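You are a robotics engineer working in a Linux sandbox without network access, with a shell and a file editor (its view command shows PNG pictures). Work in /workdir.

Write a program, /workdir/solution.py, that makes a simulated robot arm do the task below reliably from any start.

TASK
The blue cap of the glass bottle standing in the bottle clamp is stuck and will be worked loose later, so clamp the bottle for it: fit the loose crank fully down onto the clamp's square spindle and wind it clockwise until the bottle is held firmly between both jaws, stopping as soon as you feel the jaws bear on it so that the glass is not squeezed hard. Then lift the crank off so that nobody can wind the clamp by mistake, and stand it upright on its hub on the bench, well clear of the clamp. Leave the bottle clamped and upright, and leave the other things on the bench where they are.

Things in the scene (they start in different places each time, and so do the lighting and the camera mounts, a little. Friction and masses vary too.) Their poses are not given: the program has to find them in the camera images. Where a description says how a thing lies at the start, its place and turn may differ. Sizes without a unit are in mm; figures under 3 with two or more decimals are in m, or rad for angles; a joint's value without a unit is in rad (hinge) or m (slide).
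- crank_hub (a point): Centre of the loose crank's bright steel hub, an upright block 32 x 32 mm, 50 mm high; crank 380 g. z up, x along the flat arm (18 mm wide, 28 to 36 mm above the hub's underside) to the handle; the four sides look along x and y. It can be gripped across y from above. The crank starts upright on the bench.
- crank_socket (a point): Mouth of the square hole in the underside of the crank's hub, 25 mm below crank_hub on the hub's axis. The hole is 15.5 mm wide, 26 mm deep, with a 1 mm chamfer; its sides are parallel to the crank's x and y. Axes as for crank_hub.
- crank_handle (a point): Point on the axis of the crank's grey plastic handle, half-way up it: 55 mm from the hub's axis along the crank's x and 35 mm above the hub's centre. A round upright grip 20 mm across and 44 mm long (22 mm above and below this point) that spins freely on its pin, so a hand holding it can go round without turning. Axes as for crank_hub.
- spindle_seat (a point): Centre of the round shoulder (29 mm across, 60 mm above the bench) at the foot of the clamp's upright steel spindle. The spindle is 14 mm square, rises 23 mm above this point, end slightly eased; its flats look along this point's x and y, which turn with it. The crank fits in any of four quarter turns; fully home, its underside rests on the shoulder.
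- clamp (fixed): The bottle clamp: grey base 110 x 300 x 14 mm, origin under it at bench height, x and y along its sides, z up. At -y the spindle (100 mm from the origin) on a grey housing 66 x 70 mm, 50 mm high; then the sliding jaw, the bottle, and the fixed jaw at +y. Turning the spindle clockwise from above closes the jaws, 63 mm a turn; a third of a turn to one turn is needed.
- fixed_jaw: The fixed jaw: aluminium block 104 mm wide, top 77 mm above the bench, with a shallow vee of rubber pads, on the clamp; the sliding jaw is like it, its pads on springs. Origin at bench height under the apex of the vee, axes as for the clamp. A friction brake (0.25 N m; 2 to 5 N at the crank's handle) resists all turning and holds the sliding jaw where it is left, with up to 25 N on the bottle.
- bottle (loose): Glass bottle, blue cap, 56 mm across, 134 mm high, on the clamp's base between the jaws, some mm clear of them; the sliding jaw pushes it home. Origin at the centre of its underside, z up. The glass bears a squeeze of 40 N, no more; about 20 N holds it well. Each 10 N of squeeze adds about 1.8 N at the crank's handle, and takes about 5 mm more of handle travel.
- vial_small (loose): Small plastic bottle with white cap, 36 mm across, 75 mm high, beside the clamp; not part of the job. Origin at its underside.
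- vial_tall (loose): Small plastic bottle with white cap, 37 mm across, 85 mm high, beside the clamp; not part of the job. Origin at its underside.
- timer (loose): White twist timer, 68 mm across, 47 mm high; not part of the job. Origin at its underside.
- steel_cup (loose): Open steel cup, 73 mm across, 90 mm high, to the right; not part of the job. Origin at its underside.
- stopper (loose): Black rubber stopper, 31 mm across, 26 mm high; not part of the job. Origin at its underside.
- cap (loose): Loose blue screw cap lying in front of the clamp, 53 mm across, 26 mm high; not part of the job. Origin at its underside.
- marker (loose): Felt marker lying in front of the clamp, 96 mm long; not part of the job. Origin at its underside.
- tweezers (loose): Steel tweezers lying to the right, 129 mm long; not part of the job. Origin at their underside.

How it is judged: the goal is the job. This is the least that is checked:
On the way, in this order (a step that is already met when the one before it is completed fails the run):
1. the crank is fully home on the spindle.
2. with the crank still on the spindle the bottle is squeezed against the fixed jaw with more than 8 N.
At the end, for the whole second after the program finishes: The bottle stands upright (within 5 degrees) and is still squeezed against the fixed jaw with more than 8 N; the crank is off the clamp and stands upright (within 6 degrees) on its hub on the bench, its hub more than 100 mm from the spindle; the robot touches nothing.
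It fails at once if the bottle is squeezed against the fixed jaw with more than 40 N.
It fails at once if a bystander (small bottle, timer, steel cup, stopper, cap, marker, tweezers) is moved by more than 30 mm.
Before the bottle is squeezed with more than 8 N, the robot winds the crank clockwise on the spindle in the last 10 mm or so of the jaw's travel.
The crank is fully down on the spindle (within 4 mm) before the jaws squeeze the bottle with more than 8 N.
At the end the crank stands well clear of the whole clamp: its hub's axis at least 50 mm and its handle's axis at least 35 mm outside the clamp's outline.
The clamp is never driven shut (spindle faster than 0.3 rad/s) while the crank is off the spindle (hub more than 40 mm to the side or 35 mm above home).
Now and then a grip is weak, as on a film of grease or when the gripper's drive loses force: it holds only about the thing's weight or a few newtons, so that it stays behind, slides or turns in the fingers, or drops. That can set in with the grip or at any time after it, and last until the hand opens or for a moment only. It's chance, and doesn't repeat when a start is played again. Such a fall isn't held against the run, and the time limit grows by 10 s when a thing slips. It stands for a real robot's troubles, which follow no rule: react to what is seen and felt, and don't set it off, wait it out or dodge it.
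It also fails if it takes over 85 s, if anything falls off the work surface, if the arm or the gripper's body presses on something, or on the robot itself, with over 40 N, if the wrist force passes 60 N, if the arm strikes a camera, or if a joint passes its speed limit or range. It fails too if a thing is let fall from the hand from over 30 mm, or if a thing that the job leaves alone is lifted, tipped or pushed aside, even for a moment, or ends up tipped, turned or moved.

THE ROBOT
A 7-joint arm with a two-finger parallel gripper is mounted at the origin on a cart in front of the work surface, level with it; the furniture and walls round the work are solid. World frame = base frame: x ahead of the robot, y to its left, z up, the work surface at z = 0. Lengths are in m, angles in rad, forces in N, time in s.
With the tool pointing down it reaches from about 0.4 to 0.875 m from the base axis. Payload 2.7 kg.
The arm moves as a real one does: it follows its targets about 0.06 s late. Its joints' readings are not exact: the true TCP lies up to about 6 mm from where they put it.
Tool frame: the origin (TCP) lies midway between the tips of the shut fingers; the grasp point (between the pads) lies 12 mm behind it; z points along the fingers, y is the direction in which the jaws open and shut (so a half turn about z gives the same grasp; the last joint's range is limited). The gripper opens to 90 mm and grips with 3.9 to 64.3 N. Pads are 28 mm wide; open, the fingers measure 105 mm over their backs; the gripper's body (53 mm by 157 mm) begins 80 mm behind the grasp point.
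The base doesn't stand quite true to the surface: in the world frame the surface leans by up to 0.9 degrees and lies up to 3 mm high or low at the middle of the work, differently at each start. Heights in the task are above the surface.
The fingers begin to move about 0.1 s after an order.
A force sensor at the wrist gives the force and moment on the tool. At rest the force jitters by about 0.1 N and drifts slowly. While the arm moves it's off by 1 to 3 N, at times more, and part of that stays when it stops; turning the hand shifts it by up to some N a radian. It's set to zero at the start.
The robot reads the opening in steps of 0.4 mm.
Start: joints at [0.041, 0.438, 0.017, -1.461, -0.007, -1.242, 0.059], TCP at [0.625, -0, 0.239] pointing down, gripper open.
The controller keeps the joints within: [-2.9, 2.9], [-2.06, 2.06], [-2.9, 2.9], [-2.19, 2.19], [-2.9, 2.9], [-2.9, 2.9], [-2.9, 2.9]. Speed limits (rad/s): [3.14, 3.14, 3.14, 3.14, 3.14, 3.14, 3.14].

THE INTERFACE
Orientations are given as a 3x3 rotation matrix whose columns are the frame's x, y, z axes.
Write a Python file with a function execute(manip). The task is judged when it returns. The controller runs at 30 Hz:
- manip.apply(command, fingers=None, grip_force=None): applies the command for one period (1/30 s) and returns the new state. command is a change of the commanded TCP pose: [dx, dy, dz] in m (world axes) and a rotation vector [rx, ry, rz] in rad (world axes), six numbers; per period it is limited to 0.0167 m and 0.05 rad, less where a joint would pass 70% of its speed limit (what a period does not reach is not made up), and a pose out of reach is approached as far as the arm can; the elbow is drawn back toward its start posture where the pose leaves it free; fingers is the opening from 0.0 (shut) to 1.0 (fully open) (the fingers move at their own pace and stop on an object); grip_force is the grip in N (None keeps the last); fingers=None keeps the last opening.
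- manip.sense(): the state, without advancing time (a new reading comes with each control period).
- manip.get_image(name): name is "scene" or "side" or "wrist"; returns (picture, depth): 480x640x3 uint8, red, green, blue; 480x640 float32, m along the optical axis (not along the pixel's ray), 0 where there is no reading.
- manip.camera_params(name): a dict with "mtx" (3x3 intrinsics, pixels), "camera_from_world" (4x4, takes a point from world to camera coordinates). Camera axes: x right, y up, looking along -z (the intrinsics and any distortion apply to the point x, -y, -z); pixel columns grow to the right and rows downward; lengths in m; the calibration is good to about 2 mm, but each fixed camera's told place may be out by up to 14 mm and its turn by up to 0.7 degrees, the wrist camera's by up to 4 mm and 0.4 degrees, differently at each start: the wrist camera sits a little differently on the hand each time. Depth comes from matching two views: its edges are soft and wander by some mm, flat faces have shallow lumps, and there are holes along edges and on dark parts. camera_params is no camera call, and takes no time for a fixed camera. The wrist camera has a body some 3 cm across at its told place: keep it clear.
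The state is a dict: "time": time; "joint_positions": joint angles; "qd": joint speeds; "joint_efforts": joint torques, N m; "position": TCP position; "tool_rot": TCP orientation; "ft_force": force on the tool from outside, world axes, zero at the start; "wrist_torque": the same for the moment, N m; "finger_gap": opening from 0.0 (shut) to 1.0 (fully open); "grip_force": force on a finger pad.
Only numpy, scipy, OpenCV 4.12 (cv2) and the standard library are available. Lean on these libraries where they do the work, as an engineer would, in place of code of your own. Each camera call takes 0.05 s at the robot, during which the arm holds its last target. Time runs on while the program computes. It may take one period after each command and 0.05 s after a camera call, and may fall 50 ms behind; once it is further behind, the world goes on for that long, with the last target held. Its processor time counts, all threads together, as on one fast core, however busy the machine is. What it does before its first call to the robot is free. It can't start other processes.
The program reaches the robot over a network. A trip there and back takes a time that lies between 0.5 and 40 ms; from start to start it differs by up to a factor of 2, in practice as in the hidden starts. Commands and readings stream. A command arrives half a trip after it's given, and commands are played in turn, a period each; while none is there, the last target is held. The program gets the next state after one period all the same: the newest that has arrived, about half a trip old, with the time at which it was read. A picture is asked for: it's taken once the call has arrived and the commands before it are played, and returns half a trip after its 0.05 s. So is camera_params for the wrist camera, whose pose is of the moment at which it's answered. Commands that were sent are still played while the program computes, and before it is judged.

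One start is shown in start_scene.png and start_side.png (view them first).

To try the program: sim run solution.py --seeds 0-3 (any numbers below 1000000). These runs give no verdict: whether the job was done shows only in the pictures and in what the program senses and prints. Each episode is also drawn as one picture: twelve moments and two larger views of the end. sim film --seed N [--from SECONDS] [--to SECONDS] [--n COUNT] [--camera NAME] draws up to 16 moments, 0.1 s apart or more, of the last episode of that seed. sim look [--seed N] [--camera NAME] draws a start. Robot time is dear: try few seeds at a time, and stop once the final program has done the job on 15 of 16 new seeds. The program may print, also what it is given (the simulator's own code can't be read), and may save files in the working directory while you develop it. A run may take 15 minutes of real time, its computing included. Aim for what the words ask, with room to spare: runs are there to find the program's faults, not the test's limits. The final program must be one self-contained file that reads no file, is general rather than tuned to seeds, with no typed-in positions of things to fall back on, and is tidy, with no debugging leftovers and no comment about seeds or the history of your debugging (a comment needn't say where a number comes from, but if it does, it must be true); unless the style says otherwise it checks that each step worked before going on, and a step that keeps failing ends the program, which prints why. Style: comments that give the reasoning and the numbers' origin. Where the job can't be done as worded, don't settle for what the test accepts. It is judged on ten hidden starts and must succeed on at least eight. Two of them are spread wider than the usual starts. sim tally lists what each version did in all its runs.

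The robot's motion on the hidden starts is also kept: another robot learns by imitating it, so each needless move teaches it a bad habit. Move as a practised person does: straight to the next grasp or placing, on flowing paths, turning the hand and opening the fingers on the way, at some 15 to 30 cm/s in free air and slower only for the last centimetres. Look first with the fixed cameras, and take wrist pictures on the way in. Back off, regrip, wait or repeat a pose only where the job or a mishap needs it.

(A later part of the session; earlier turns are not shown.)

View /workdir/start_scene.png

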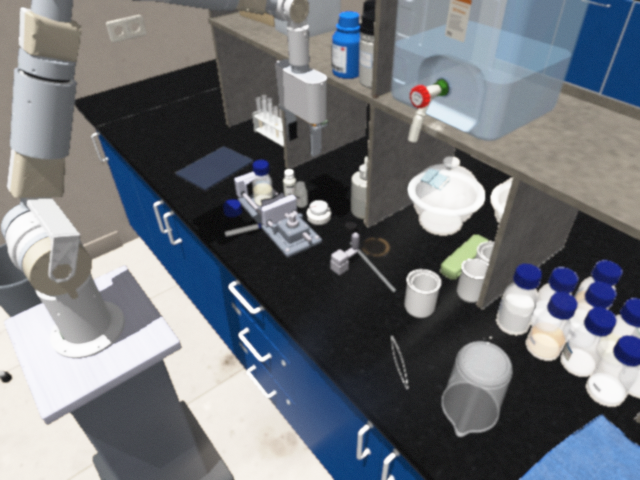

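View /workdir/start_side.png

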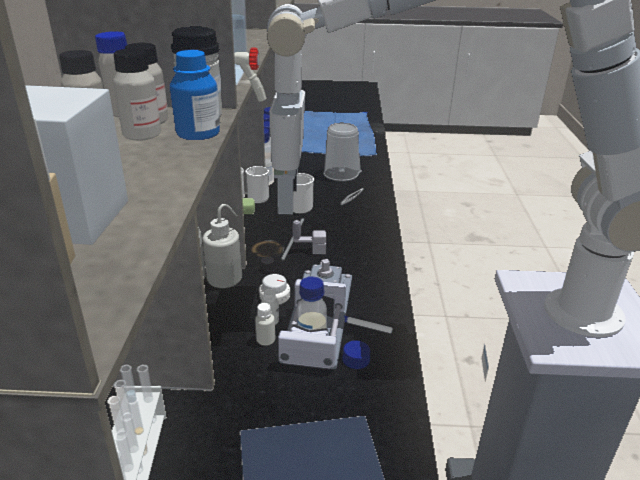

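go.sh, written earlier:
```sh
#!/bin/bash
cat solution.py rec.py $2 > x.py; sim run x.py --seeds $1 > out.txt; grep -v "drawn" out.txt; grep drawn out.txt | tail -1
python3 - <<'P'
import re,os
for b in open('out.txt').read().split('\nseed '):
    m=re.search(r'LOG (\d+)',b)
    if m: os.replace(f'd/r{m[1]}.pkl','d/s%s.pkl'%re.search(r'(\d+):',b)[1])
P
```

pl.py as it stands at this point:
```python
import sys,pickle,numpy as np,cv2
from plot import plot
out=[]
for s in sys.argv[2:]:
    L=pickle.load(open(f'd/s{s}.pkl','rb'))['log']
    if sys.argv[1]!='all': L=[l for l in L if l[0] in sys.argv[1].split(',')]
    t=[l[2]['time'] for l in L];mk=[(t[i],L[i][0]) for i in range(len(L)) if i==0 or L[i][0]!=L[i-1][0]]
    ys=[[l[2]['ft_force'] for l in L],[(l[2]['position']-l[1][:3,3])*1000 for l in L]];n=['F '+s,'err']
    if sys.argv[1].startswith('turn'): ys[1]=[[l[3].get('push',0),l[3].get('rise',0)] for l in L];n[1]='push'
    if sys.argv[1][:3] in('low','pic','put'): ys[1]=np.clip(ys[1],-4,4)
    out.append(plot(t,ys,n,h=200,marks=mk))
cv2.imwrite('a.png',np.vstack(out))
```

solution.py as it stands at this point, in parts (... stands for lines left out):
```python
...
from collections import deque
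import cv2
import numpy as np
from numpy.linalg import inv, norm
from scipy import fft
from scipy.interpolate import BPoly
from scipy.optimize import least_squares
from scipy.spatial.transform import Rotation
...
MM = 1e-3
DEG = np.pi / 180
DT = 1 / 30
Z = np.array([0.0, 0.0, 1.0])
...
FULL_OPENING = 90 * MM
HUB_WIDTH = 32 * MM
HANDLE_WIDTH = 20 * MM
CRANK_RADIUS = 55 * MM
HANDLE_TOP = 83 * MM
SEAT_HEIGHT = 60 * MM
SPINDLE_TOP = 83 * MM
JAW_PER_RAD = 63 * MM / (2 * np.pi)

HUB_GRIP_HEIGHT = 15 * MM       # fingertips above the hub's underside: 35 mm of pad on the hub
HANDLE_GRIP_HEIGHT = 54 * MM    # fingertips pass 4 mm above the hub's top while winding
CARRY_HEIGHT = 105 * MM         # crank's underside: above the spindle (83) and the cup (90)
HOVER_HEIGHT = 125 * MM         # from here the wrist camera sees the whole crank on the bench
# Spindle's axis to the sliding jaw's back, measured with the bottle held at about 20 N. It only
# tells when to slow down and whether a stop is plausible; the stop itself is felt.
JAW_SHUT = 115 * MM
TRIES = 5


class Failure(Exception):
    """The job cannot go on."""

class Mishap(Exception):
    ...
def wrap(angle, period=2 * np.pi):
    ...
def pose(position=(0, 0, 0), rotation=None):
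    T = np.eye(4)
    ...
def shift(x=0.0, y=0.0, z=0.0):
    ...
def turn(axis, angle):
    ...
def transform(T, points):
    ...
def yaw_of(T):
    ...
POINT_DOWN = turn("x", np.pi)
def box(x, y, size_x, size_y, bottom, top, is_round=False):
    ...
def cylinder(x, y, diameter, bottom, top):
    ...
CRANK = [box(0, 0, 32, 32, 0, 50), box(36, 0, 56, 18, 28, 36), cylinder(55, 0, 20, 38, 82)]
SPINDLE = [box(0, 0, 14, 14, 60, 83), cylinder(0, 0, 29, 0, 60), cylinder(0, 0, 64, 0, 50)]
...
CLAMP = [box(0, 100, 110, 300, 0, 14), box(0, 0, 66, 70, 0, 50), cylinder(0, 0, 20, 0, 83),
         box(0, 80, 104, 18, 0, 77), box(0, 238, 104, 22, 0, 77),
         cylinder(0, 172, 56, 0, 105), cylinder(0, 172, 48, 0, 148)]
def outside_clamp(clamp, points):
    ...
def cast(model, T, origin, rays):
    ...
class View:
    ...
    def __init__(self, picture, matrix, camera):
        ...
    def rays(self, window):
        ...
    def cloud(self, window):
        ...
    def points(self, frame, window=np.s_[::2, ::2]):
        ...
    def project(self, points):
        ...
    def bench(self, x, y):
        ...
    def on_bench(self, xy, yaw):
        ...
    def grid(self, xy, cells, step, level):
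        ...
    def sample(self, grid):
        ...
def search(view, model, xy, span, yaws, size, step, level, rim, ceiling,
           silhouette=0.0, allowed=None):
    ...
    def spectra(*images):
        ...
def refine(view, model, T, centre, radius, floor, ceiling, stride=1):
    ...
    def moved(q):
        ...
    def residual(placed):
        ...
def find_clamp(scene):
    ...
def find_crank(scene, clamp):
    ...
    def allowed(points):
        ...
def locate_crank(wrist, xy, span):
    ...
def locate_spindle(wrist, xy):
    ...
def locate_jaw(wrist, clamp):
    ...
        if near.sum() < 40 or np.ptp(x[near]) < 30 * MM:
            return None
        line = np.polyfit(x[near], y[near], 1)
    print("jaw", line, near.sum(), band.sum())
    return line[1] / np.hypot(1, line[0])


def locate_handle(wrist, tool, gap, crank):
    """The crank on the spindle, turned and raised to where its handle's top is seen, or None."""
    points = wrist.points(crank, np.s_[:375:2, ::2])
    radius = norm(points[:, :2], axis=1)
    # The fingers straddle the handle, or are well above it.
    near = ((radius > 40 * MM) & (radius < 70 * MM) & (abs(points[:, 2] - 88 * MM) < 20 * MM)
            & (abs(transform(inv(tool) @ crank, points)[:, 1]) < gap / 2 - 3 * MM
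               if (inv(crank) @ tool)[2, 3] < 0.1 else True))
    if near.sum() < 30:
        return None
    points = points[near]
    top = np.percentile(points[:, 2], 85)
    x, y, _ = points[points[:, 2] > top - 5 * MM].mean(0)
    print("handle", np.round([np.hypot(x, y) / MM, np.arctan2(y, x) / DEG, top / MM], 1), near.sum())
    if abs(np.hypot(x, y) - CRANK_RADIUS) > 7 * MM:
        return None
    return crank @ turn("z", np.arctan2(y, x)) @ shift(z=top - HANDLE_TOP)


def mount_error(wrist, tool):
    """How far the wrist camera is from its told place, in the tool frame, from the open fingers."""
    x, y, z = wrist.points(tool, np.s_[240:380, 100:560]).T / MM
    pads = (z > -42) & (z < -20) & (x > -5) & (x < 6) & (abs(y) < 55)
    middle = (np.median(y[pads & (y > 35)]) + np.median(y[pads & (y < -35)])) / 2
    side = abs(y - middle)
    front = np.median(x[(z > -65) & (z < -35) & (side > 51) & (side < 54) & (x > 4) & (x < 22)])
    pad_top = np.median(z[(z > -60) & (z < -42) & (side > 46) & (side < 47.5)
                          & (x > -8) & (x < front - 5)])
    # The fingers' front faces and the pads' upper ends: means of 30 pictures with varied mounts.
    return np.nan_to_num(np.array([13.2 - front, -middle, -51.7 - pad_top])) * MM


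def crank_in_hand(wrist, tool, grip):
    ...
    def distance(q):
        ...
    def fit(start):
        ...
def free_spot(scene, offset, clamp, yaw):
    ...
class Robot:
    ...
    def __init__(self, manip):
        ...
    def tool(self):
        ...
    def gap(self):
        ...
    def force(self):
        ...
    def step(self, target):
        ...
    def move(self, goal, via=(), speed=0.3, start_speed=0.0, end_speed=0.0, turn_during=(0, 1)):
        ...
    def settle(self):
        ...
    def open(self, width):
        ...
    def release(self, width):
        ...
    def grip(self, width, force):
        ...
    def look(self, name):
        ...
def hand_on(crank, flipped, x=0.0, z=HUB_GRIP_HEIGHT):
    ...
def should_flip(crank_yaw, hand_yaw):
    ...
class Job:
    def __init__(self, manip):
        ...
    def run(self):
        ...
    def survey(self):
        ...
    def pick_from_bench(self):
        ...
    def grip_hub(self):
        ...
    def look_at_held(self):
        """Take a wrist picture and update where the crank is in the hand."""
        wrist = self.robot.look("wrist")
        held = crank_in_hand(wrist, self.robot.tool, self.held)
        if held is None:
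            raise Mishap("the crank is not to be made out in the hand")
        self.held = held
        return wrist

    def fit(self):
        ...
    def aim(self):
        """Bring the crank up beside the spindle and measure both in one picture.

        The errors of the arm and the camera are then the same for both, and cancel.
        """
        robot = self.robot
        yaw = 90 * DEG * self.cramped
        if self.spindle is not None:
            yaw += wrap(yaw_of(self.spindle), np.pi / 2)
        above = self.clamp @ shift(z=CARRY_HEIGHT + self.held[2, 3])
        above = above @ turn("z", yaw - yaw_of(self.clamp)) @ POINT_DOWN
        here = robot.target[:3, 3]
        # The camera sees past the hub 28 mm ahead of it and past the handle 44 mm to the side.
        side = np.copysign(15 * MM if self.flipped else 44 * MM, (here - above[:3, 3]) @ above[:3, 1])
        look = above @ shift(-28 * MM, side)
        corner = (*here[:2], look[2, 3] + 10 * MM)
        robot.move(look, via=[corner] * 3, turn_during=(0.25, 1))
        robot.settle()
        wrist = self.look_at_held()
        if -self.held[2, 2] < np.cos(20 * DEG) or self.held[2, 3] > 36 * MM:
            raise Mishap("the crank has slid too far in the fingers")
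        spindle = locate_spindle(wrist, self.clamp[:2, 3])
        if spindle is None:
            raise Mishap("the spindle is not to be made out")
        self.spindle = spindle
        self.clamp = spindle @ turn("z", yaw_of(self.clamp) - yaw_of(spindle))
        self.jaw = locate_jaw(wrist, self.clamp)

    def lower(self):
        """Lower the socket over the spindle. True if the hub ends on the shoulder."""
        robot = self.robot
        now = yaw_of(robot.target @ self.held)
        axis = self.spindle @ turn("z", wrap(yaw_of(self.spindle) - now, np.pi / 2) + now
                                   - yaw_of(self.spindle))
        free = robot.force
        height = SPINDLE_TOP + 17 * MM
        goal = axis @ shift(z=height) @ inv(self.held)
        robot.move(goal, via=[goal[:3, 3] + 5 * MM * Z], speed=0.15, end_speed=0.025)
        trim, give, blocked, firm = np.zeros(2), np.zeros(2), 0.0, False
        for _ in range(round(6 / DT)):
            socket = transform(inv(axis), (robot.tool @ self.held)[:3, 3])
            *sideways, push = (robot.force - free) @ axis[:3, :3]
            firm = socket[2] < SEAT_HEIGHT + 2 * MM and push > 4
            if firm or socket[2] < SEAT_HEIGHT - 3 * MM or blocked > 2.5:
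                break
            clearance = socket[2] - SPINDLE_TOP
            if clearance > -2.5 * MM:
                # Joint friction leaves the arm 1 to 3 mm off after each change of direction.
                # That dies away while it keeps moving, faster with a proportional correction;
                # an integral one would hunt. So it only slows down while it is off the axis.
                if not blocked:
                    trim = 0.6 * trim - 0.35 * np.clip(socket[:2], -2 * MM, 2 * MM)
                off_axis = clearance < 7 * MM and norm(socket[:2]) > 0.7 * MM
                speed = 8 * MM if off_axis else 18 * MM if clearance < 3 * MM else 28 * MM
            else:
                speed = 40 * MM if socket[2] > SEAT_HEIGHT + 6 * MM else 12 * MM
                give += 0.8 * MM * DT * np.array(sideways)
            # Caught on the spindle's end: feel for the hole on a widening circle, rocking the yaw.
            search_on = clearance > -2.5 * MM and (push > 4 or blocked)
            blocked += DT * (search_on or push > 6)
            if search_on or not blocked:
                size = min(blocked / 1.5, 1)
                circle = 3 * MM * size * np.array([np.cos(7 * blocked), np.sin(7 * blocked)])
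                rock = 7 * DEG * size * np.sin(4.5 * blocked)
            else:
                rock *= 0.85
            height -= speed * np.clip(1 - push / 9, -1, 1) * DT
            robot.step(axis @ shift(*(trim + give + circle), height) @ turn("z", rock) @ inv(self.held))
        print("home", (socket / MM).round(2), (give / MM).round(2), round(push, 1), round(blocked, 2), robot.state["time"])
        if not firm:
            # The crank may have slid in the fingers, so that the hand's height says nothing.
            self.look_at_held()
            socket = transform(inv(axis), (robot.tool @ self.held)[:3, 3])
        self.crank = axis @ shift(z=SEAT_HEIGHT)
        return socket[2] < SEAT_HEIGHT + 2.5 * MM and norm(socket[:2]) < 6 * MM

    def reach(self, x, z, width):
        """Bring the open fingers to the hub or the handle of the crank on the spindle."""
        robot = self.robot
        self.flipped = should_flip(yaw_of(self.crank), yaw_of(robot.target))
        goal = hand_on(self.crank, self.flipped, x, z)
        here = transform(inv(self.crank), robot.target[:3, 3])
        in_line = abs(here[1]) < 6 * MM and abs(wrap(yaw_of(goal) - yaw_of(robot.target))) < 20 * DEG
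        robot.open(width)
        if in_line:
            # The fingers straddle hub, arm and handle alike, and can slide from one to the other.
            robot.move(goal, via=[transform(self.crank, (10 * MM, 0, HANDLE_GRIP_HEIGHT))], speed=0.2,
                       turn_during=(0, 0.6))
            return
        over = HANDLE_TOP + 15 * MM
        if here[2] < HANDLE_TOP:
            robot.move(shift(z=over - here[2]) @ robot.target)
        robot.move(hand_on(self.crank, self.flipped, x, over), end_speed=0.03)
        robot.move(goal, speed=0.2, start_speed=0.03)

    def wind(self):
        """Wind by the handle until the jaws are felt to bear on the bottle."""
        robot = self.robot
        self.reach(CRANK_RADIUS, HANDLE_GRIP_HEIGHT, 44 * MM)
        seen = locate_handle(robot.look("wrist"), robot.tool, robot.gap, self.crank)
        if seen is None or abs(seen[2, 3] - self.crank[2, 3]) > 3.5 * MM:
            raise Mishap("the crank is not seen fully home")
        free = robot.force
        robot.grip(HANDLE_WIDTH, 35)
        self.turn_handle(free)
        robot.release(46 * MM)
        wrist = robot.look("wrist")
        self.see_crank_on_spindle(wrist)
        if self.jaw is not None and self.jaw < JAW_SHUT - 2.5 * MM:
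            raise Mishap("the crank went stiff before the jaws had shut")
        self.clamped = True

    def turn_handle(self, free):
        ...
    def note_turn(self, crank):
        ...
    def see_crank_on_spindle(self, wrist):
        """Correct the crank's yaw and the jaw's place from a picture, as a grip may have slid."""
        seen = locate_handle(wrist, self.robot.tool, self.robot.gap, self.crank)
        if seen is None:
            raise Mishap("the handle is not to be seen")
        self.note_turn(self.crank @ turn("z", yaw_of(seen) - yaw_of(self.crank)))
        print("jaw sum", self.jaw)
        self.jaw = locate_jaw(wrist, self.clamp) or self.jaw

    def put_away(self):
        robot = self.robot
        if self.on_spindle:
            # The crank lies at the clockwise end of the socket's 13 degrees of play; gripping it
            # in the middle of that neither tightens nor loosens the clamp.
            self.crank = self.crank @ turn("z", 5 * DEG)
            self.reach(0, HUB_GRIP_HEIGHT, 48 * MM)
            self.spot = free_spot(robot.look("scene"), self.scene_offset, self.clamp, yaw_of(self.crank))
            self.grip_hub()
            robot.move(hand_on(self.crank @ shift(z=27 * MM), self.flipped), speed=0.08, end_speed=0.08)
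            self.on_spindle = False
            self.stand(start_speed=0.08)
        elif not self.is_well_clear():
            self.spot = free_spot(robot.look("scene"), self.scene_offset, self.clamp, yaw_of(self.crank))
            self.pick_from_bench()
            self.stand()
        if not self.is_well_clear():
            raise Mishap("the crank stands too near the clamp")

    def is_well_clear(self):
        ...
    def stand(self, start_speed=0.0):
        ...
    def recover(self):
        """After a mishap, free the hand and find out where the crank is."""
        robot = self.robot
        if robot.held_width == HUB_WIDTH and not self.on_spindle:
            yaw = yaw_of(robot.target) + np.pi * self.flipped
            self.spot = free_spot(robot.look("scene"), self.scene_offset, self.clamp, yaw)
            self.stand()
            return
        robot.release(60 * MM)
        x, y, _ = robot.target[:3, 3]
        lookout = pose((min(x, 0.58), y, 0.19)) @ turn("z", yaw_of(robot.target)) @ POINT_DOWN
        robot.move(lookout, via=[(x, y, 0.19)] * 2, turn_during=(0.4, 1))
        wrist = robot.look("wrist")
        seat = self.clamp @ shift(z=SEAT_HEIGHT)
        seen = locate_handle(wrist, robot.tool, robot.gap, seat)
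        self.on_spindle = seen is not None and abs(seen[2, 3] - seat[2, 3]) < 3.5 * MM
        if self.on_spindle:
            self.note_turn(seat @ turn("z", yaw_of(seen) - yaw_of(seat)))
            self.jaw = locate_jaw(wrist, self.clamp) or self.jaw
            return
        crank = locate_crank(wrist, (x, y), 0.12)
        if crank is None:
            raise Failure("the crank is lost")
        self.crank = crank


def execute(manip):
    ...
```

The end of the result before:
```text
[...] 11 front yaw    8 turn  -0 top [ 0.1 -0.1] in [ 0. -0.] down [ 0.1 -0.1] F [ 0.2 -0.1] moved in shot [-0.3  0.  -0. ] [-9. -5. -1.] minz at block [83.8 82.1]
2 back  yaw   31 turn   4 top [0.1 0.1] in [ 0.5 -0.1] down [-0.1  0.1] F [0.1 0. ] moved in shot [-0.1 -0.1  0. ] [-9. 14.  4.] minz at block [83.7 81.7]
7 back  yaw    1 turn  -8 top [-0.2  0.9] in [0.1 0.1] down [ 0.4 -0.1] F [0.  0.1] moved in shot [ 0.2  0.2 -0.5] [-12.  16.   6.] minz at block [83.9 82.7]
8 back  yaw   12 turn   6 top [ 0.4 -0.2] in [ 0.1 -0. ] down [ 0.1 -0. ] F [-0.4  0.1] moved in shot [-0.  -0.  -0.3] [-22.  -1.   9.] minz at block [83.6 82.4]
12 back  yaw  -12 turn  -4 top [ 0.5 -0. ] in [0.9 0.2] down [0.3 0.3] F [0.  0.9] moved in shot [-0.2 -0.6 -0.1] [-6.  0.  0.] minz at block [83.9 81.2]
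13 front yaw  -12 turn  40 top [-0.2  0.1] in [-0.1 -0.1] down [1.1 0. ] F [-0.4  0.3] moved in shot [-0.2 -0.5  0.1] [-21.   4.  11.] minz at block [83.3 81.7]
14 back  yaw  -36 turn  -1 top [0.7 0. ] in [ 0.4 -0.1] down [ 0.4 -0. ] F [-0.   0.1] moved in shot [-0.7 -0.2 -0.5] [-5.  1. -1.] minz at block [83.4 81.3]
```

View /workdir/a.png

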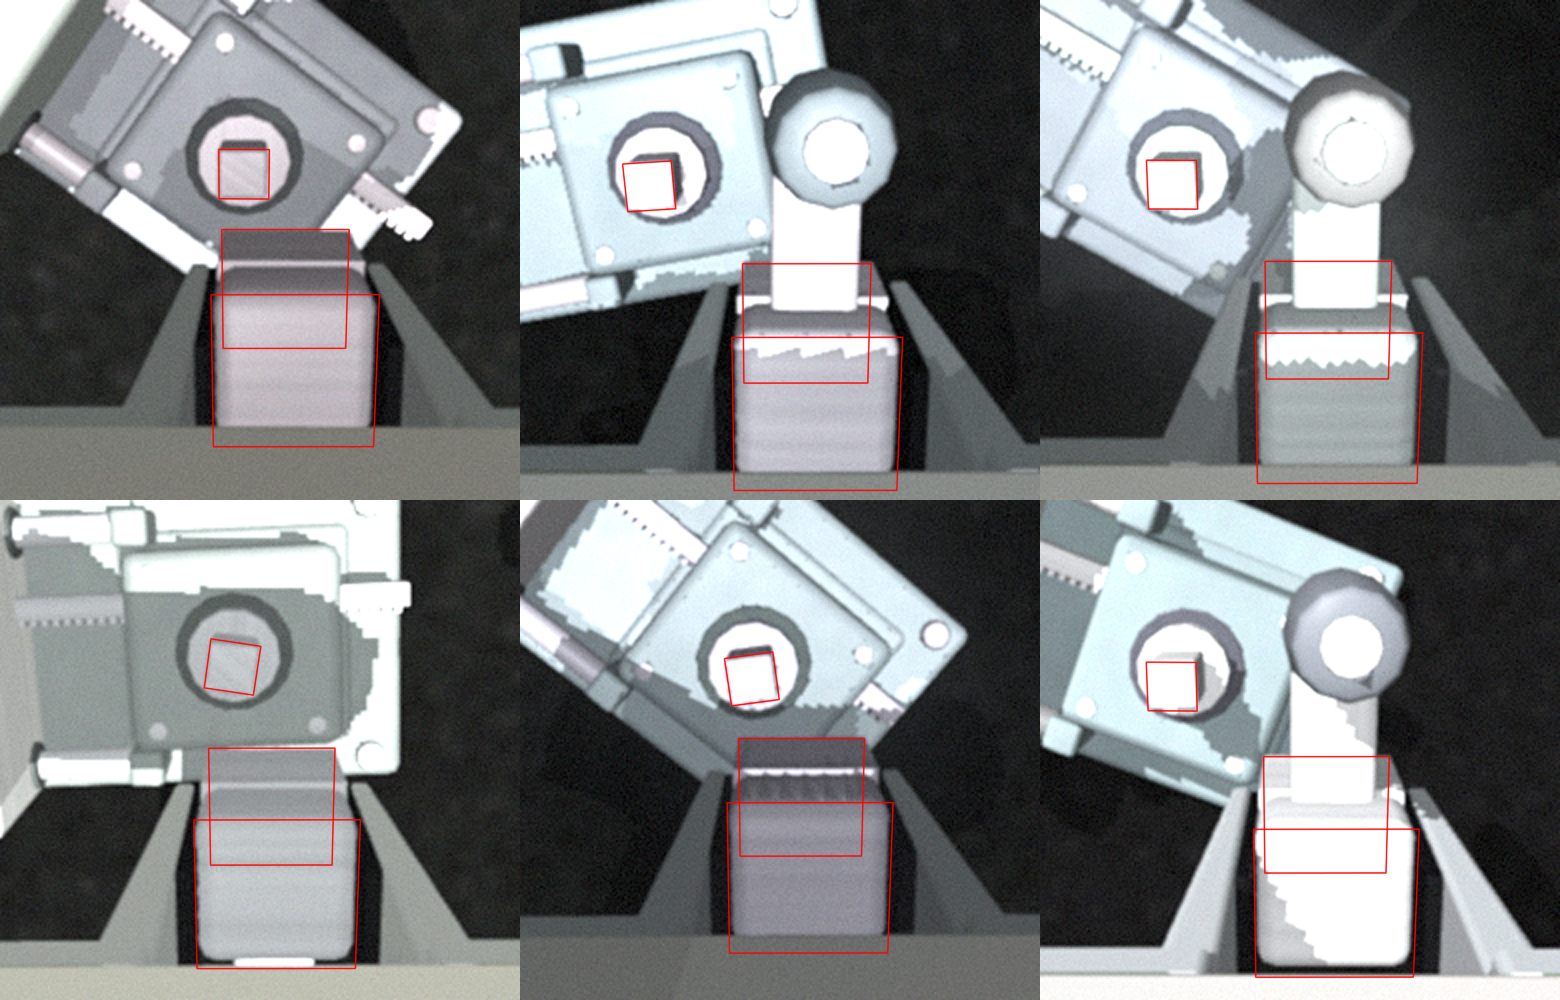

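```bash
cd /workdir; python3 - <<'E'
s=open('solution.py').read()
def rep(a,b,n=1):
    global s
    assert s.count(a)>=1,a
    s=s.replace(a,b)
i=s.index("        trim, give, blocked, firm =");j=s.index('        print("home"')
s=s[:i]+'''        # Going down, and more so when it presses, the arm creeps away from its base.
        inwards = -0.5 * MM * (axis[:3, 3] @ axis[:3, :2]) / norm(axis[:2, 3])
        trim, give, circle, rock, blocked = np.zeros(2), inwards.copy(), np.zeros(2), 0.0, 0.0
        for _ in range(round(7 / DT)):
            socket = transform(inv(axis), (robot.tool @ self.held)[:3, 3])
            *sideways, push = (robot.force - free) @ axis[:3, :3]
            firm = socket[2] < SEAT_HEIGHT + 2 * MM and push > 4
            if firm or socket[2] < SEAT_HEIGHT - 3 * MM or blocked > 3:
                break
            clearance = socket[2] - SPINDLE_TOP
            entered = clearance < -3.5 * MM
            touching = push > 3 or norm(sideways) > 2.5 and clearance < 0
            blocked += DT * (push > 6 if entered else touching or blocked > 0)
            if entered:
                speed = 40 * MM if socket[2] > SEAT_HEIGHT + 6 * MM else 12 * MM
                rock *= 0.85
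            elif blocked:
                # Caught on the spindle's end. The chamfer mostly shows the way within 0.6 s;
                # after that, feel for the hole on a widening circle, rocking the yaw.
                speed, t = 12 * MM, max(blocked - 0.6, 0)
                circle = 3 * MM * min(t / 1.5, 1) * np.array([np.cos(7 * t), np.sin(7 * t)])
                rock = 8 * DEG * min(t, 1) * np.sin(4.5 * t)
            else:
                # Joint friction leaves the arm 1 to 3 mm off after each change of direction.
                # That dies away while it keeps moving, faster with a proportional correction
                # (an integral one hunts), so it slows but does not stop while off the axis.
                error = socket[:2] - inwards
                trim = 0.6 * trim - 0.35 * np.clip(error, -2 * MM, 2 * MM)
                off_axis = clearance < 7 * MM and norm(error) > 0.7 * MM
                speed = 8 * MM if off_axis else 18 * MM if clearance < 3 * MM else 28 * MM
            if entered or blocked:
                give += (0.8 if entered else 1.5) * MM * DT * np.array(sideways)
            height -= DT * (speed * min(1 - push / 8, 1) if push < 8 else (8 - push) * MM)
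            robot.step(axis @ shift(*(trim + give + circle), height) @ turn("z", rock) @ inv(self.held))
'''+s[j:]
rep('via=[corner] * 3','via=[corner] * 2')
rep('''        yaw = 90 * DEG * self.cramped
        if self.spindle is not None:
            yaw += wrap(yaw_of(self.spindle), np.pi / 2)''','''        # Of the four quarter turns, the nearest one that keeps the sliding jaw in the picture.
        yaw = 90 * DEG if self.cramped else np.clip(yaw_of(robot.target), -5 * DEG, 25 * DEG)
        if self.spindle is not None:
            yaw += wrap(yaw_of(self.spindle) - yaw, np.pi / 2)''')
rep('abs(here[1]) < 6 * MM','abs(here[1]) < 10 * MM')
rep('self.reach(0, HUB_GRIP_HEIGHT, 48 * MM)','self.reach(0, HUB_GRIP_HEIGHT, 52 * MM)')
rep('''# Spindle's axis to the sliding jaw's back, measured with the bottle held at about 20 N. It only
# tells when to slow down and whether a stop is plausible; the stop itself is felt.
JAW_SHUT = 115 * MM''','''# The sliding jaw's back is seen 115.5 mm from the spindle's axis when the bottle is held. Reckoned
# from the crank's turn, the socket's play adds 1.5 mm. This only tells when to slow down and
# whether a stop is plausible; the stop itself is felt.
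JAW_SHUT = 117 * MM''')
rep('''        print("jaw sum", self.jaw)
        self.jaw = locate_jaw(wrist, self.clamp) or self.jaw
''','''        print("jaw sum", self.jaw)
''')
rep('''            self.jaw = locate_jaw(wrist, self.clamp) or self.jaw
''','')
i=s.index("def locate_handle");j=s.index("def mount_error")
s=s[:i]+'''def locate_handle(wrist, tool, crank):
    """The crank on the spindle, turned and raised to where its handle's top is seen, or None."""
    points = wrist.points(crank, np.s_[:375:2, ::2])
    radius = norm(points[:, :2], axis=1)
    _, across, ahead = transform(inv(tool) @ crank, points).T
    not_finger = (abs(across) < 10 * MM) | (ahead > 5 * MM)
    points = points[not_finger & (abs(radius - CRANK_RADIUS) < 15 * MM)
                    & (points[:, 2] > HANDLE_TOP - 10 * MM) & (points[:, 2] < HANDLE_TOP + 25 * MM)]
    if len(points) < 30:
        return None
    top = np.percentile(points[:, 2], 80)
    x, y, _ = points[abs(points[:, 2] - top) < 5 * MM].mean(0)
    print("handle", np.round([np.hypot(x, y) / MM, np.arctan2(y, x) / DEG, top / MM], 1), len(points))
    if abs(np.hypot(x, y) - CRANK_RADIUS) > 8 * MM:
        return None
    return crank @ turn("z", np.arctan2(y, x)) @ shift(z=top - HANDLE_TOP)


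'''+s[j:]
rep('robot.tool, robot.gap, ','robot.tool, ')
rep('self.robot.tool, self.robot.gap, ','self.robot.tool, ')
open('solution.py','w').write(s)
E
cat > hook_drop.py <<'E'

import random as _r
_H={'n':0,'at':None}
def _hook(rec,fn,k,job):
    if _H['at'] is None:
        _r.seed(); _H['at']=_r.uniform(.35,.95);_H['fn']=_r.choice(['aim','aim','stand'])
    if fn==_H['fn'] and _H['n']==0:
        p=job.robot.target[:3,3];_H.setdefault('t0',len(rec.log))
        if len(rec.log)-_H['t0']>_H['at']*(45 if fn=='aim' else 30): _H['n']=1;print('DROP',fn,p.round(3),job.robot.state['time'])
    if 0<_H['n']<7:
        _H['n']+=1;return dict(k,fingers=.375)
    return k
E
./go.sh 15-22 hook_drop.py | grep -v "^    \(spindle\|jaw\|in hand\|LOG\)"
```

```text
seed 15: ran (18.42 s, 0.43 s of it while the program computed)
  peaks (forces smoothed over 0.04 s; joint_speed as a share of its limit): {'wrist_N': 9.9, 'joint_speed': 0.3}
  printed:
    crank 0.057364777 0.0005915512
    home [ 0.000e+00 -5.000e-02  5.891e+01] [-0.41  0.04] 8.2 0.0 7.9833
    handle [59.   0.4 83.1] 359
    wound [201.2 196.3   7.7   4.7   4.8 -21.2] [-0.1  0.  -2.8] jaw 0.1161457114376426
    handle [53.3 -0.7 81. ] 328
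    DROP stand [ 0.463 -0.178  0.114] 15.3667
    15.8 s: the crank slid out of the fingers
    crank 0.28959572 0.0007465643
    Stopped: the crank is lost
seed 16: ran (6.97 s, 0.06 s of it while the program computed)
  peaks (forces smoothed over 0.04 s; joint_speed as a share of its limit): {'wrist_N': 5.21, 'joint_speed': 0.42}
  printed:
    crank 0.072711185 0.00053677376
    DROP aim [ 0.551 -0.273  0.126] 4.2417
    4.6 s: the crank slid out of the fingers
    crank 0.26672545 0.0010439979
    Stopped: the crank is lost
seed 17: stopped at 18.73 s: the force at the wrist passed 60 N (18.73 s, 0.07 s of it while the program computed)
  peaks (forces smoothed over 0.04 s; joint_speed as a share of its limit): {'wrist_N': 67.17, 'joint_speed': 0.25}
  printed:
    crank 0.06897353 0.00049060874
    home [-0.36 -2.05 59.79] [0.54 1.57] 6.2 2.13 9.4917
    handle [54.3 -1.9 82.3] 371
    wound [184.4 179.    7.3   4.4   4.2  -4.4] [-2.   0.  -1.4] jaw 0.11605431780694965
    handle [58.1 -1.8 82.9] 375
    DROP stand [ 0.532 -0.111  0.061] 18.2917
seed 18: ran (7.07 s, 0.05 s of it while the program computed)
  peaks (forces smoothed over 0.04 s; joint_speed as a share of its limit): {'wrist_N': 4.99, 'joint_speed': 0.47}
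  printed:
    crank 0.11317165 0.00042251137
    DROP aim [ 0.501 -0.258  0.123] 4.3667
    4.8 s: the crank slid out of the fingers
    crank 0.29999992 inf
    Stopped: the crank is lost
seed 19: ran (17.12 s, 0.22 s of it while the program computed)
  peaks (forces smoothed over 0.04 s; joint_speed as a share of its limit): {'wrist_N': 12.78, 'joint_speed': 0.22}
  printed:
    crank 0.054585487 0.0005120827
    home [ 0.09  0.07 59.73] [ 0.51 -0.23] 5.8 0.0 6.7083
    handle [54.2 -0.4 82.1] 347
    wound [205.6 202.3   8.1   5.    4.5 -25.6] [-3.6  0.  -2.9] jaw 0.1164228848811725
    handle [56.9 -2.4 82.8] 337
    DROP stand [ 0.591 -0.018  0.127] 14.2083
    14.6 s: the crank slid out of the fingers
    crank 0.29993734 inf
    Stopped: the crank is lost
seed 20: ran (19.23 s, 0.32 s of it while the program computed)
  peaks (forces smoothed over 0.04 s; joint_speed as a share of its limit): {'wrist_N': 10.93, 'joint_speed': 0.33}
  printed:
    crank 0.09942101 0.0004960417
    home [-4.000e-02 -2.200e-01  6.016e+01] [0.14 0.04] 4.8 0.0 8.1083
    handle [56.   0.9 82.7] 358
    wound [251.3 245.6   8.1   5.2   4.2 -71.3] [-3.1  0.  -1.6] jaw 0.11601218807885147
    handle [56.8 -2.4 82.5] 341
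    DROP stand [ 0.525 -0.231  0.115] 16.2
    16.6 s: the crank slid out of the fingers
    crank 0.25231665 0.00093969225
    Stopped: the crank is lost
seed 21: ran (7.49 s, 0.22 s of it while the program computed)
  peaks (forces smoothed over 0.04 s; joint_speed as a share of its limit): {'wrist_N': 4.75, 'joint_speed': 0.25}
  printed:
    crank 0.065818444 0.0006403399
    DROP aim [ 0.571 -0.249  0.124] 4.725
    5.1 s: the crank slid out of the fingers
    crank 0.29982957 inf
    Stopped: the crank is lost
seed 22: ran (6.79 s, 0.12 s of it while the program computed)
  peaks (forces smoothed over 0.04 s; joint_speed as a share of its limit): {'wrist_N': 4.64, 'joint_speed': 0.53}
  printed:
    crank 0.116561726 0.000607463
    DROP aim [ 0.487 -0.176  0.12 ] 4.1333
    4.5 s: the crank slid out of the fingers
    crank 0.2999426 inf
    Stopped: the crank is lost
8 run
seed 22 drawn, picture: /workdir/pics/film_63_22.png
```

```bash
cd /workdir; cat > v8.py <<'E'
import pickle,sys,cv2,numpy as np
T=[]
for s in sys.argv[1:]:
    o=pickle.load(open(f'd/s{s}.pkl','rb'));im=[x for x in o['shots'] if x[0]=='wrist'][-1][2][0][:380,:,::-1].copy();cv2.putText(im,s,(10,30),0,1,(0,255,0),2);T.append(im)
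while len(T)%3: T.append(T[0]*0)
cv2.imwrite('a.png',np.vstack([np.hstack(T[i:i+3]) for i in range(0,len(T),3)]))
E
python3 pl.py lower 17; mv a.png b.png; python3 v8.py 15 16 17 18 19 20 21 22; python3 t6.py 17 15 19 20 17 17; mv a.png c.png; python3 v8.py 15 16 17 18 19 20 21 22
```

View /workdir/a.png

View /workdir/b.png

View /workdir/c.png

```text
17 back  yaw    3 turn  -1 top [-0.5  0. ] in [1.4 1.6] down [0.6 2.2] F [ 0.3 -3.1] moved in shot [-0.2 -0.7  0.1] [-11.  11.   8.] minz at block [83.9 80.5]
15 front yaw   -0 turn  11 top [-0.   0.5] in [-0.2 -0. ] down [-0.1  0.1] F [0.3 0.1] moved in shot [-0.4 -0.7  0.1] [-17.  21.   7.] minz at block [83.2 81.5]
19 back  yaw   47 turn  -1 top [ 0.1 -0. ] in [-0.2 -0. ] down [-0.1  0. ] F [-0.1  0.1] moved in shot [ 0.3 -0.7  0.3] [-3. 14.  1.] minz at block [83.6 81.5]
20 back  yaw    8 turn -19 top [0.1 0.3] in [0.  0.2] down [-0.1  0.4] F [ 0.5 -0.2] moved in shot [ 0.1  0.5 -0. ] [-9. -0.  3.] minz at block [83.8 82.5]
17 back  yaw    3 turn  -1 top [-0.5  0. ] in [1.4 1.6] down [0.6 2.2] F [ 0.3 -3.1] moved in shot [-0.2 -0.7  0.1] [-11.  11.   8.] minz at block [83.9 80.5]
17 back  yaw    3 turn  -1 top [-0.5  0. ] in [1.4 1.6] down [0.6 2.2] F [ 0.3 -3.1] moved in shot [-0.2 -0.7  0.1] [-11.  11.   8.] minz at block [83.9 80.5]
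```

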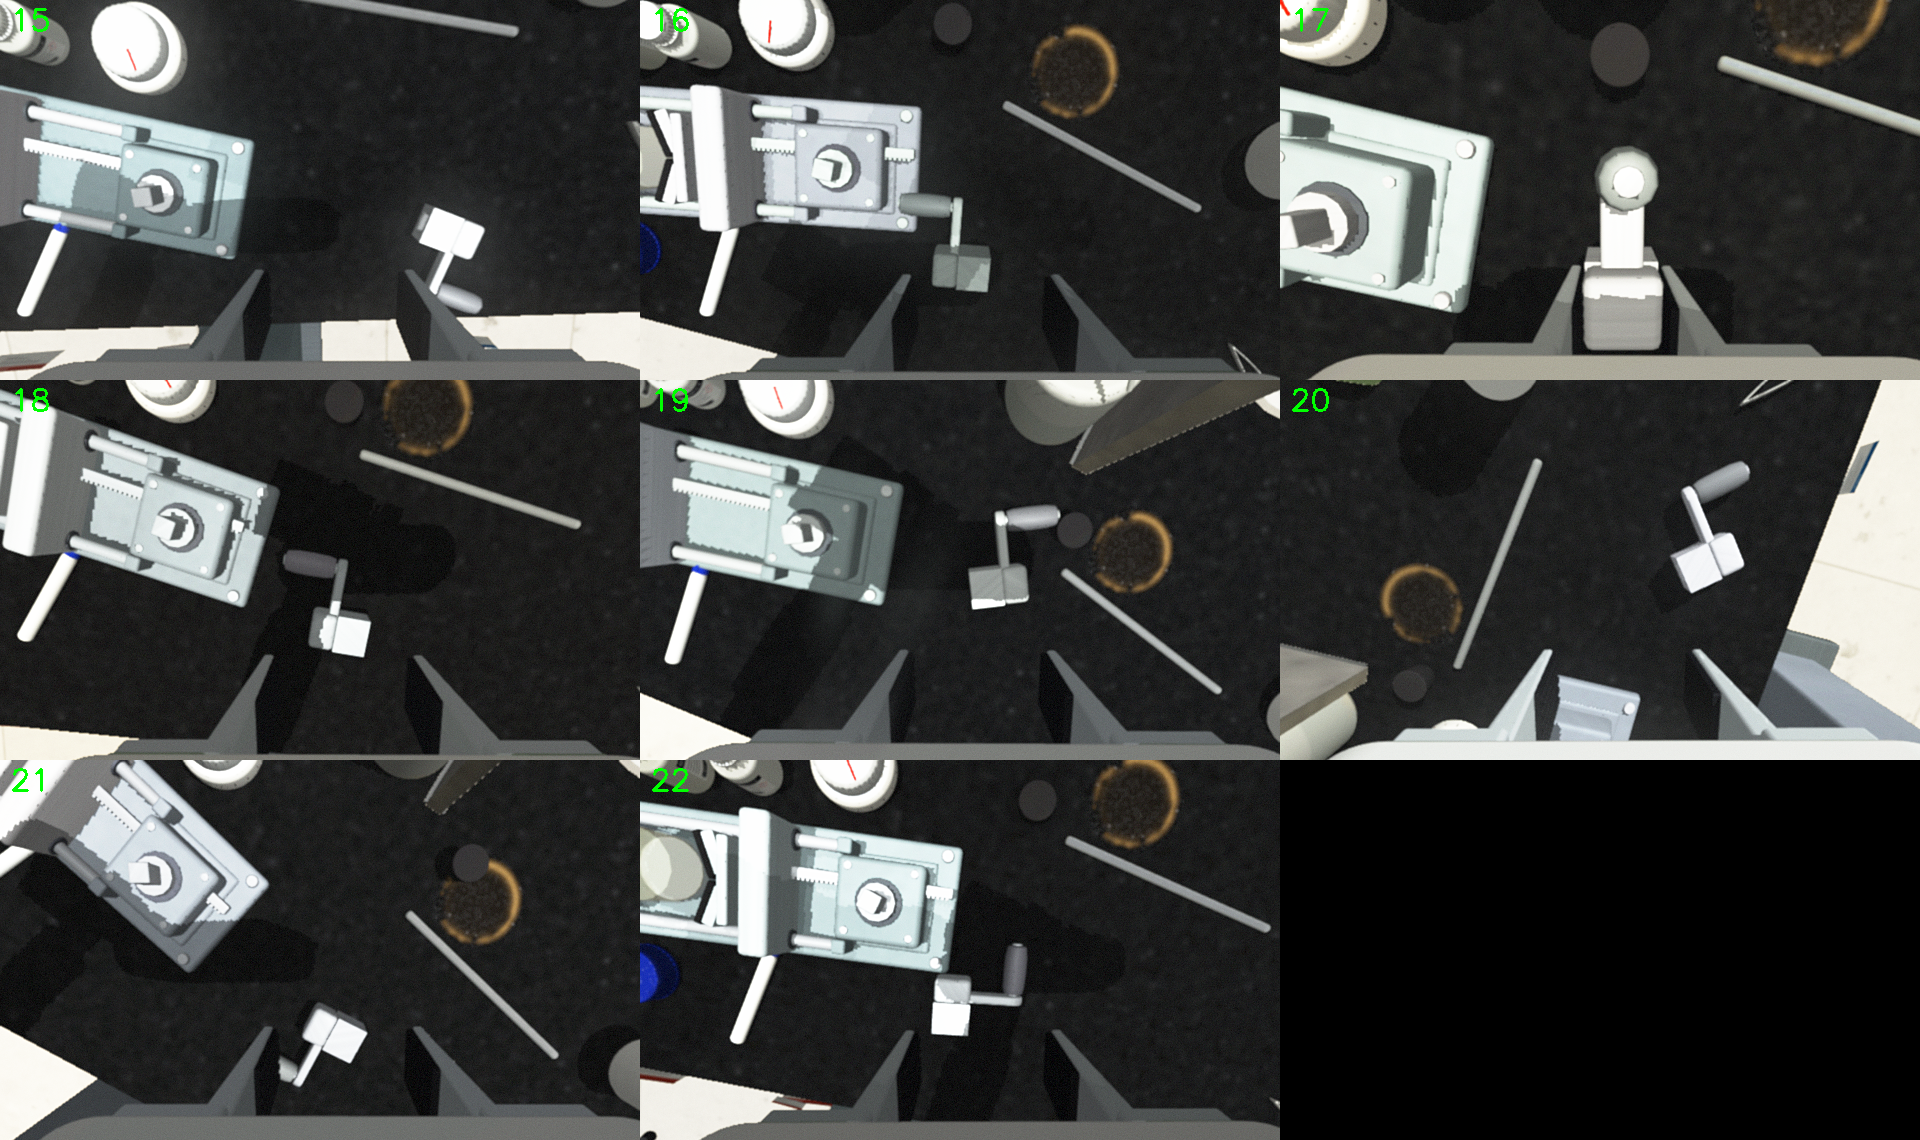

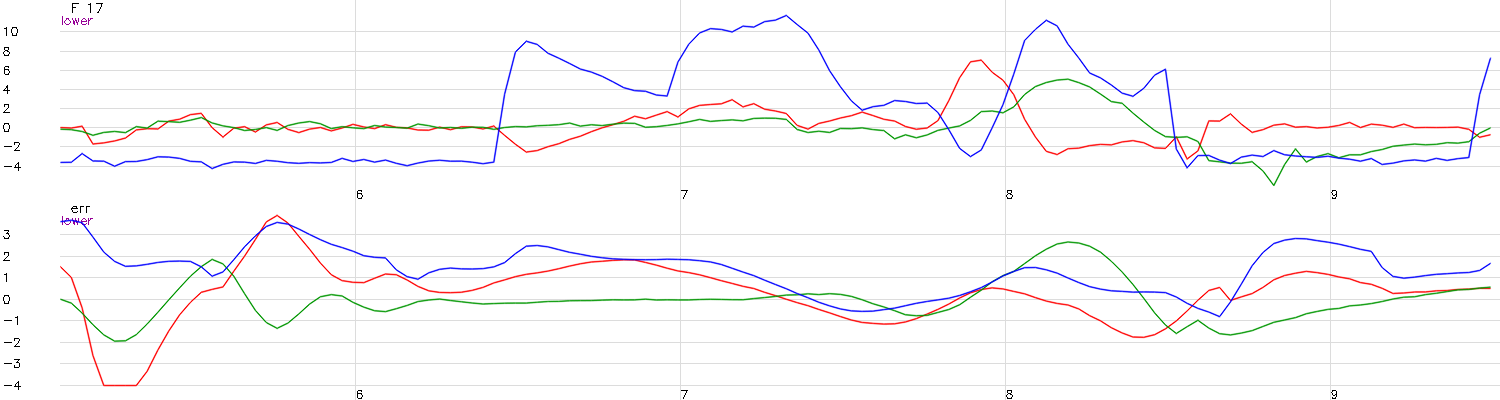

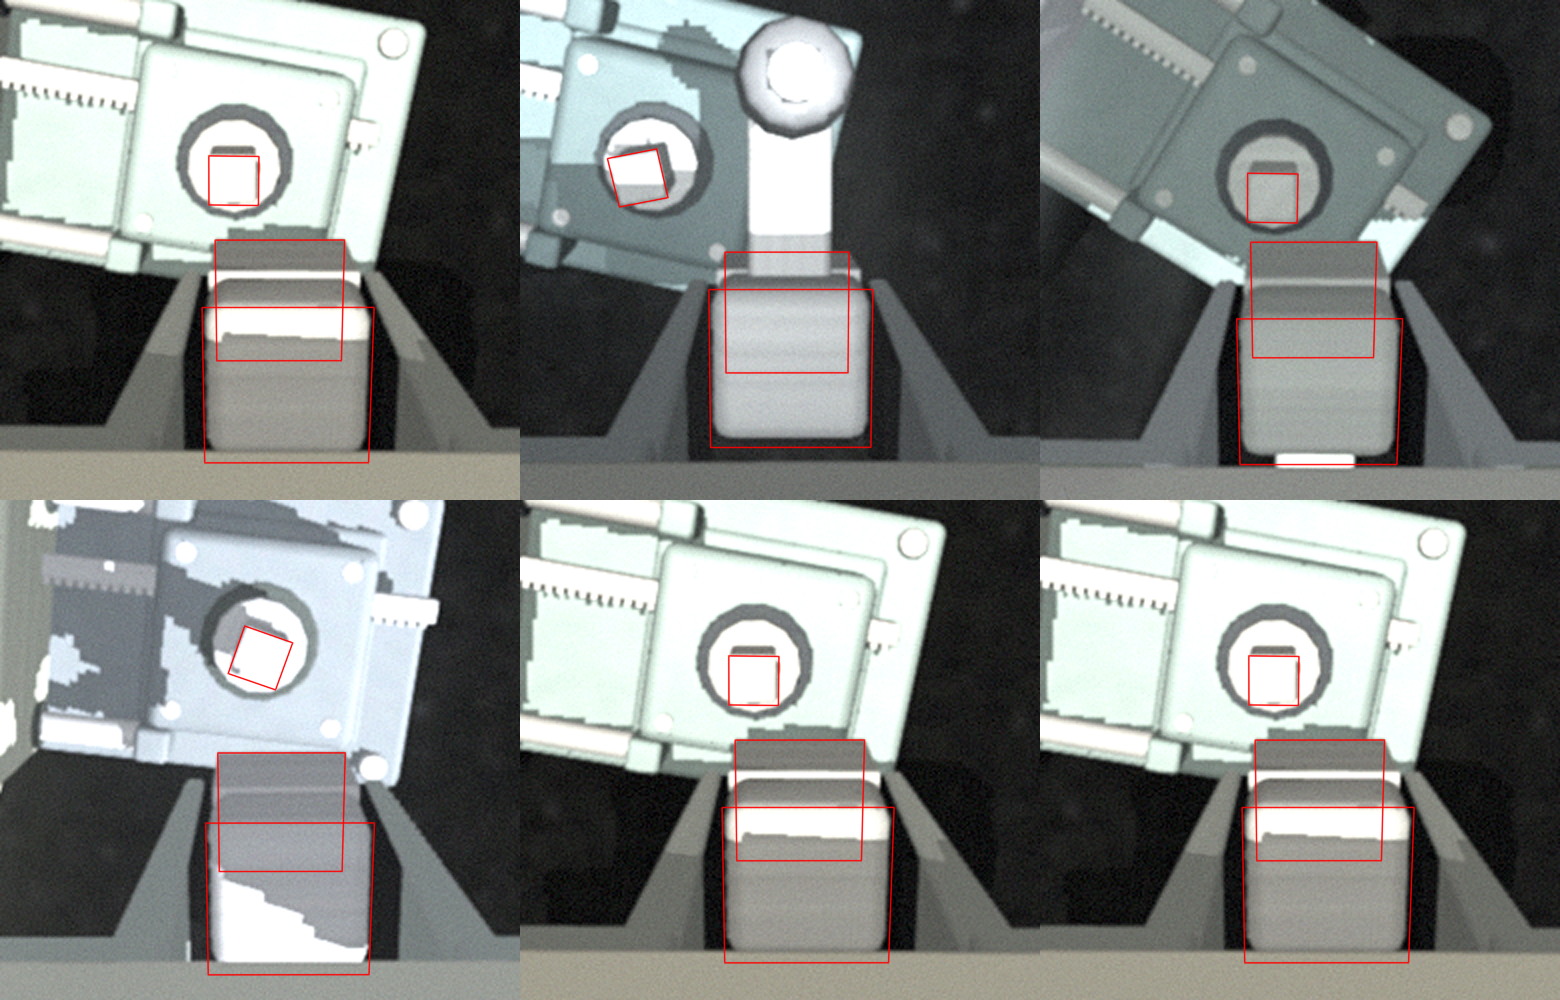

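```bash
cd /workdir; cat > t7.py <<'E'
import pickle,numpy as np
np.set_printoptions(suppress=True,linewidth=150)
for s in (5,6,9,17,12):
    L=pickle.load(open(f'd/s{s}.pkl','rb'))['log']
    W=[l[2] for l in L if l[0]=='turn_handle'];F=np.array([w['ft_force'] for w in W]);M=np.array([w['wrist_torque'] for w in W])
    A=np.c_[F,np.ones(len(F))];print(s,np.linalg.lstsq(A,M,rcond=None)[0][:3].round(3).tolist())
    W=[l[2] for l in L if l[0]=='lower'];F=np.array([w['ft_force'] for w in W]);M=np.array([w['wrist_torque'] for w in W]);P=np.array([w['position'] for w in W])
    i=np.argmax(F[:,2]>0);F=F-F[i-10:i-1].mean(0);M0=M[i-10:i-1];M=M-M0.mean(0);print('noise',M0.std(0).round(4))
    for k in range(i,min(i+24,len(F)),3): print('   ',F[k].round(1),M[k].round(3),((P[k]-P[i])*1000).round(1))
E
python3 t7.py
```

```text
5 [[0.014, -0.251, -0.006], [0.214, 0.036, 0.003], [0.01, -0.012, -0.001]]
noise [0.0326 0.024  0.0056]
    [-0.7  0.2  7.6] [0.192 0.302 0.015] [0. 0. 0.]
    [-2.1  0.6 13.9] [0.239 0.558 0.032] [ 0.5 -0.1 -0.2]
    [-0.6  0.3 13. ] [ 0.242  0.155 -0.005] [ 0.6 -0.1 -0.2]
    [ 1.1  0.2 11.6] [ 0.178 -0.239 -0.003] [ 0.6 -0.  -0.1]
    [ 2.   0.2 10.6] [ 0.15  -0.384 -0.028] [ 0.5 -0.1 -0.1]
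    [1.7 0.2 9.5] [ 0.167 -0.362 -0.036] [ 0.3 -0.1 -0.1]
    [ 1.3 -0.   7.5] [ 0.071 -0.297 -0.017] [-0.3 -0.1 -0.1]
    [1.3 0.1 0.9] [ 0.106 -0.348 -0.011] [-1.2  0.2 -0.2]
6 [[-0.005, -0.227, -0.002], [0.241, 0.004, -0.003], [0.005, -0.018, -0.002]]
noise [0.014  0.0228 0.0061]
    [-0.4  0.5  4.9] [ 0.124  0.088 -0.023] [0. 0. 0.]
    [-2.3  0.7 15.5] [ 0.226  0.691 -0.006] [ 0.2 -0.1 -0.4]
    [-4.1  1.2 22.7] [ 0.295  1.179 -0.016] [ 0.5 -0.2 -0.5]
    [-9.2  1.2 31.1] [ 0.314  2.467 -0.026] [ 0.7 -0.1 -0.7]
    [-6.6  0.5 25.1] [ 0.196  1.733 -0.052] [ 0.6  0.  -0.7]
    [-2.8  0.6 19.6] [ 0.211  0.841 -0.026] [ 0.5 -0.  -0.5]
    [-1.6  1.7 16. ] [ 0.362  0.485 -0.031] [ 0.4 -0.1 -0.4]
    [-2.3  2.9 16.5] [ 0.717  0.712 -0.028] [ 0.5 -0.2 -0.4]
9 [[0.006, -0.222, 0.001], [0.246, 0.022, -0.001], [0.013, 0.013, -0.001]]
noise [0.0232 0.0108 0.0046]
    [-1.3 -0.6  9. ] [-0.184  0.387  0.001] [0. 0. 0.]
    [-2.5  0.6 12.5] [ 0.087  0.678 -0.018] [ 0.4 -0.2 -0.2]
    [-2.4 -0.9 14.8] [-0.265  0.717 -0.001] [ 0.5 -0.2 -0.2]
    [-4.8 -1.  18.3] [-0.301  1.21  -0.023] [ 0.6 -0.1 -0.2]
    [-5.9 -0.4 23.2] [-0.236  1.544 -0.026] [ 0.6 -0.1 -0.4]
    [-6.9  0.9 26.3] [ 0.048  1.779 -0.049] [ 0.6 -0.1 -0.4]
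    [-4.7  1.4 24.7] [ 0.179  1.284 -0.037] [ 0.7 -0.2 -0.4]
    [-2.2  0.1 22.9] [-0.073  0.642  0.   ] [ 0.6 -0.2 -0.4]
17 [[0.003, -0.212, -0.001], [0.232, 0.0, 0.004], [0.012, -0.005, 0.001]]
noise [0.012  0.0162 0.0067]
    [-0.7 -0.   7.1] [0.082 0.209 0.033] [0. 0. 0.]
    [-2.3  0.1 12.3] [0.193 0.492 0.044] [ 0.1 -0.  -0.3]
    [-1.2  0.4 10.3] [ 0.18   0.227 -0.   ] [ 0.   0.  -0.3]
    [0.1 0.2 9. ] [ 0.161 -0.06  -0.005] [-0.1 -0.  -0.2]
    [1.3 0.4 7.5] [ 0.139 -0.362 -0.017] [-0.1 -0.  -0.1]
    [1.7 0.2 6.9] [ 0.148 -0.395 -0.018] [-0.5 -0.1 -0.1]
    [ 2.4  0.8 13.5] [ 0.306 -0.633 -0.005] [-0.7 -0.1 -0.3]
    [ 3.   0.7 13.6] [ 0.312 -0.729 -0.021] [-0.9 -0.1 -0.2]
12 [[0.01, -0.242, 0.004], [0.224, 0.014, 0.003], [-0.002, -0.004, 0.001]]
noise [0.0089 0.0217 0.005 ]
    [-0.5  0.3  5.4] [0.078 0.11  0.016] [0. 0. 0.]
    [0.5 0.1 0.3] [ 0.019 -0.095  0.003] [ 0.7  0.3 -1.3]
    [0.6 0.8 0.6] [ 0.059 -0.016 -0.003] [ 0.1  0.4 -3.8]
    [0.7 1.  0.1] [ 0.178 -0.06  -0.014] [ 0.2  0.3 -7.6]
    [-0.2  0.9 -0. ] [ 0.182 -0.063  0.027] [  0.    0.3 -11.6]
    [-0.2  0.9  0.2] [ 0.18  -0.066  0.   ] [  0.    0.3 -15.5]
    [ 0.2  0.8 -0.2] [ 0.2   -0.071 -0.009] [ -0.3   0.4 -18.5]
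    [0.4 0.7 0.2] [ 0.198 -0.037 -0.008] [ -0.1   0.3 -19.5]
```

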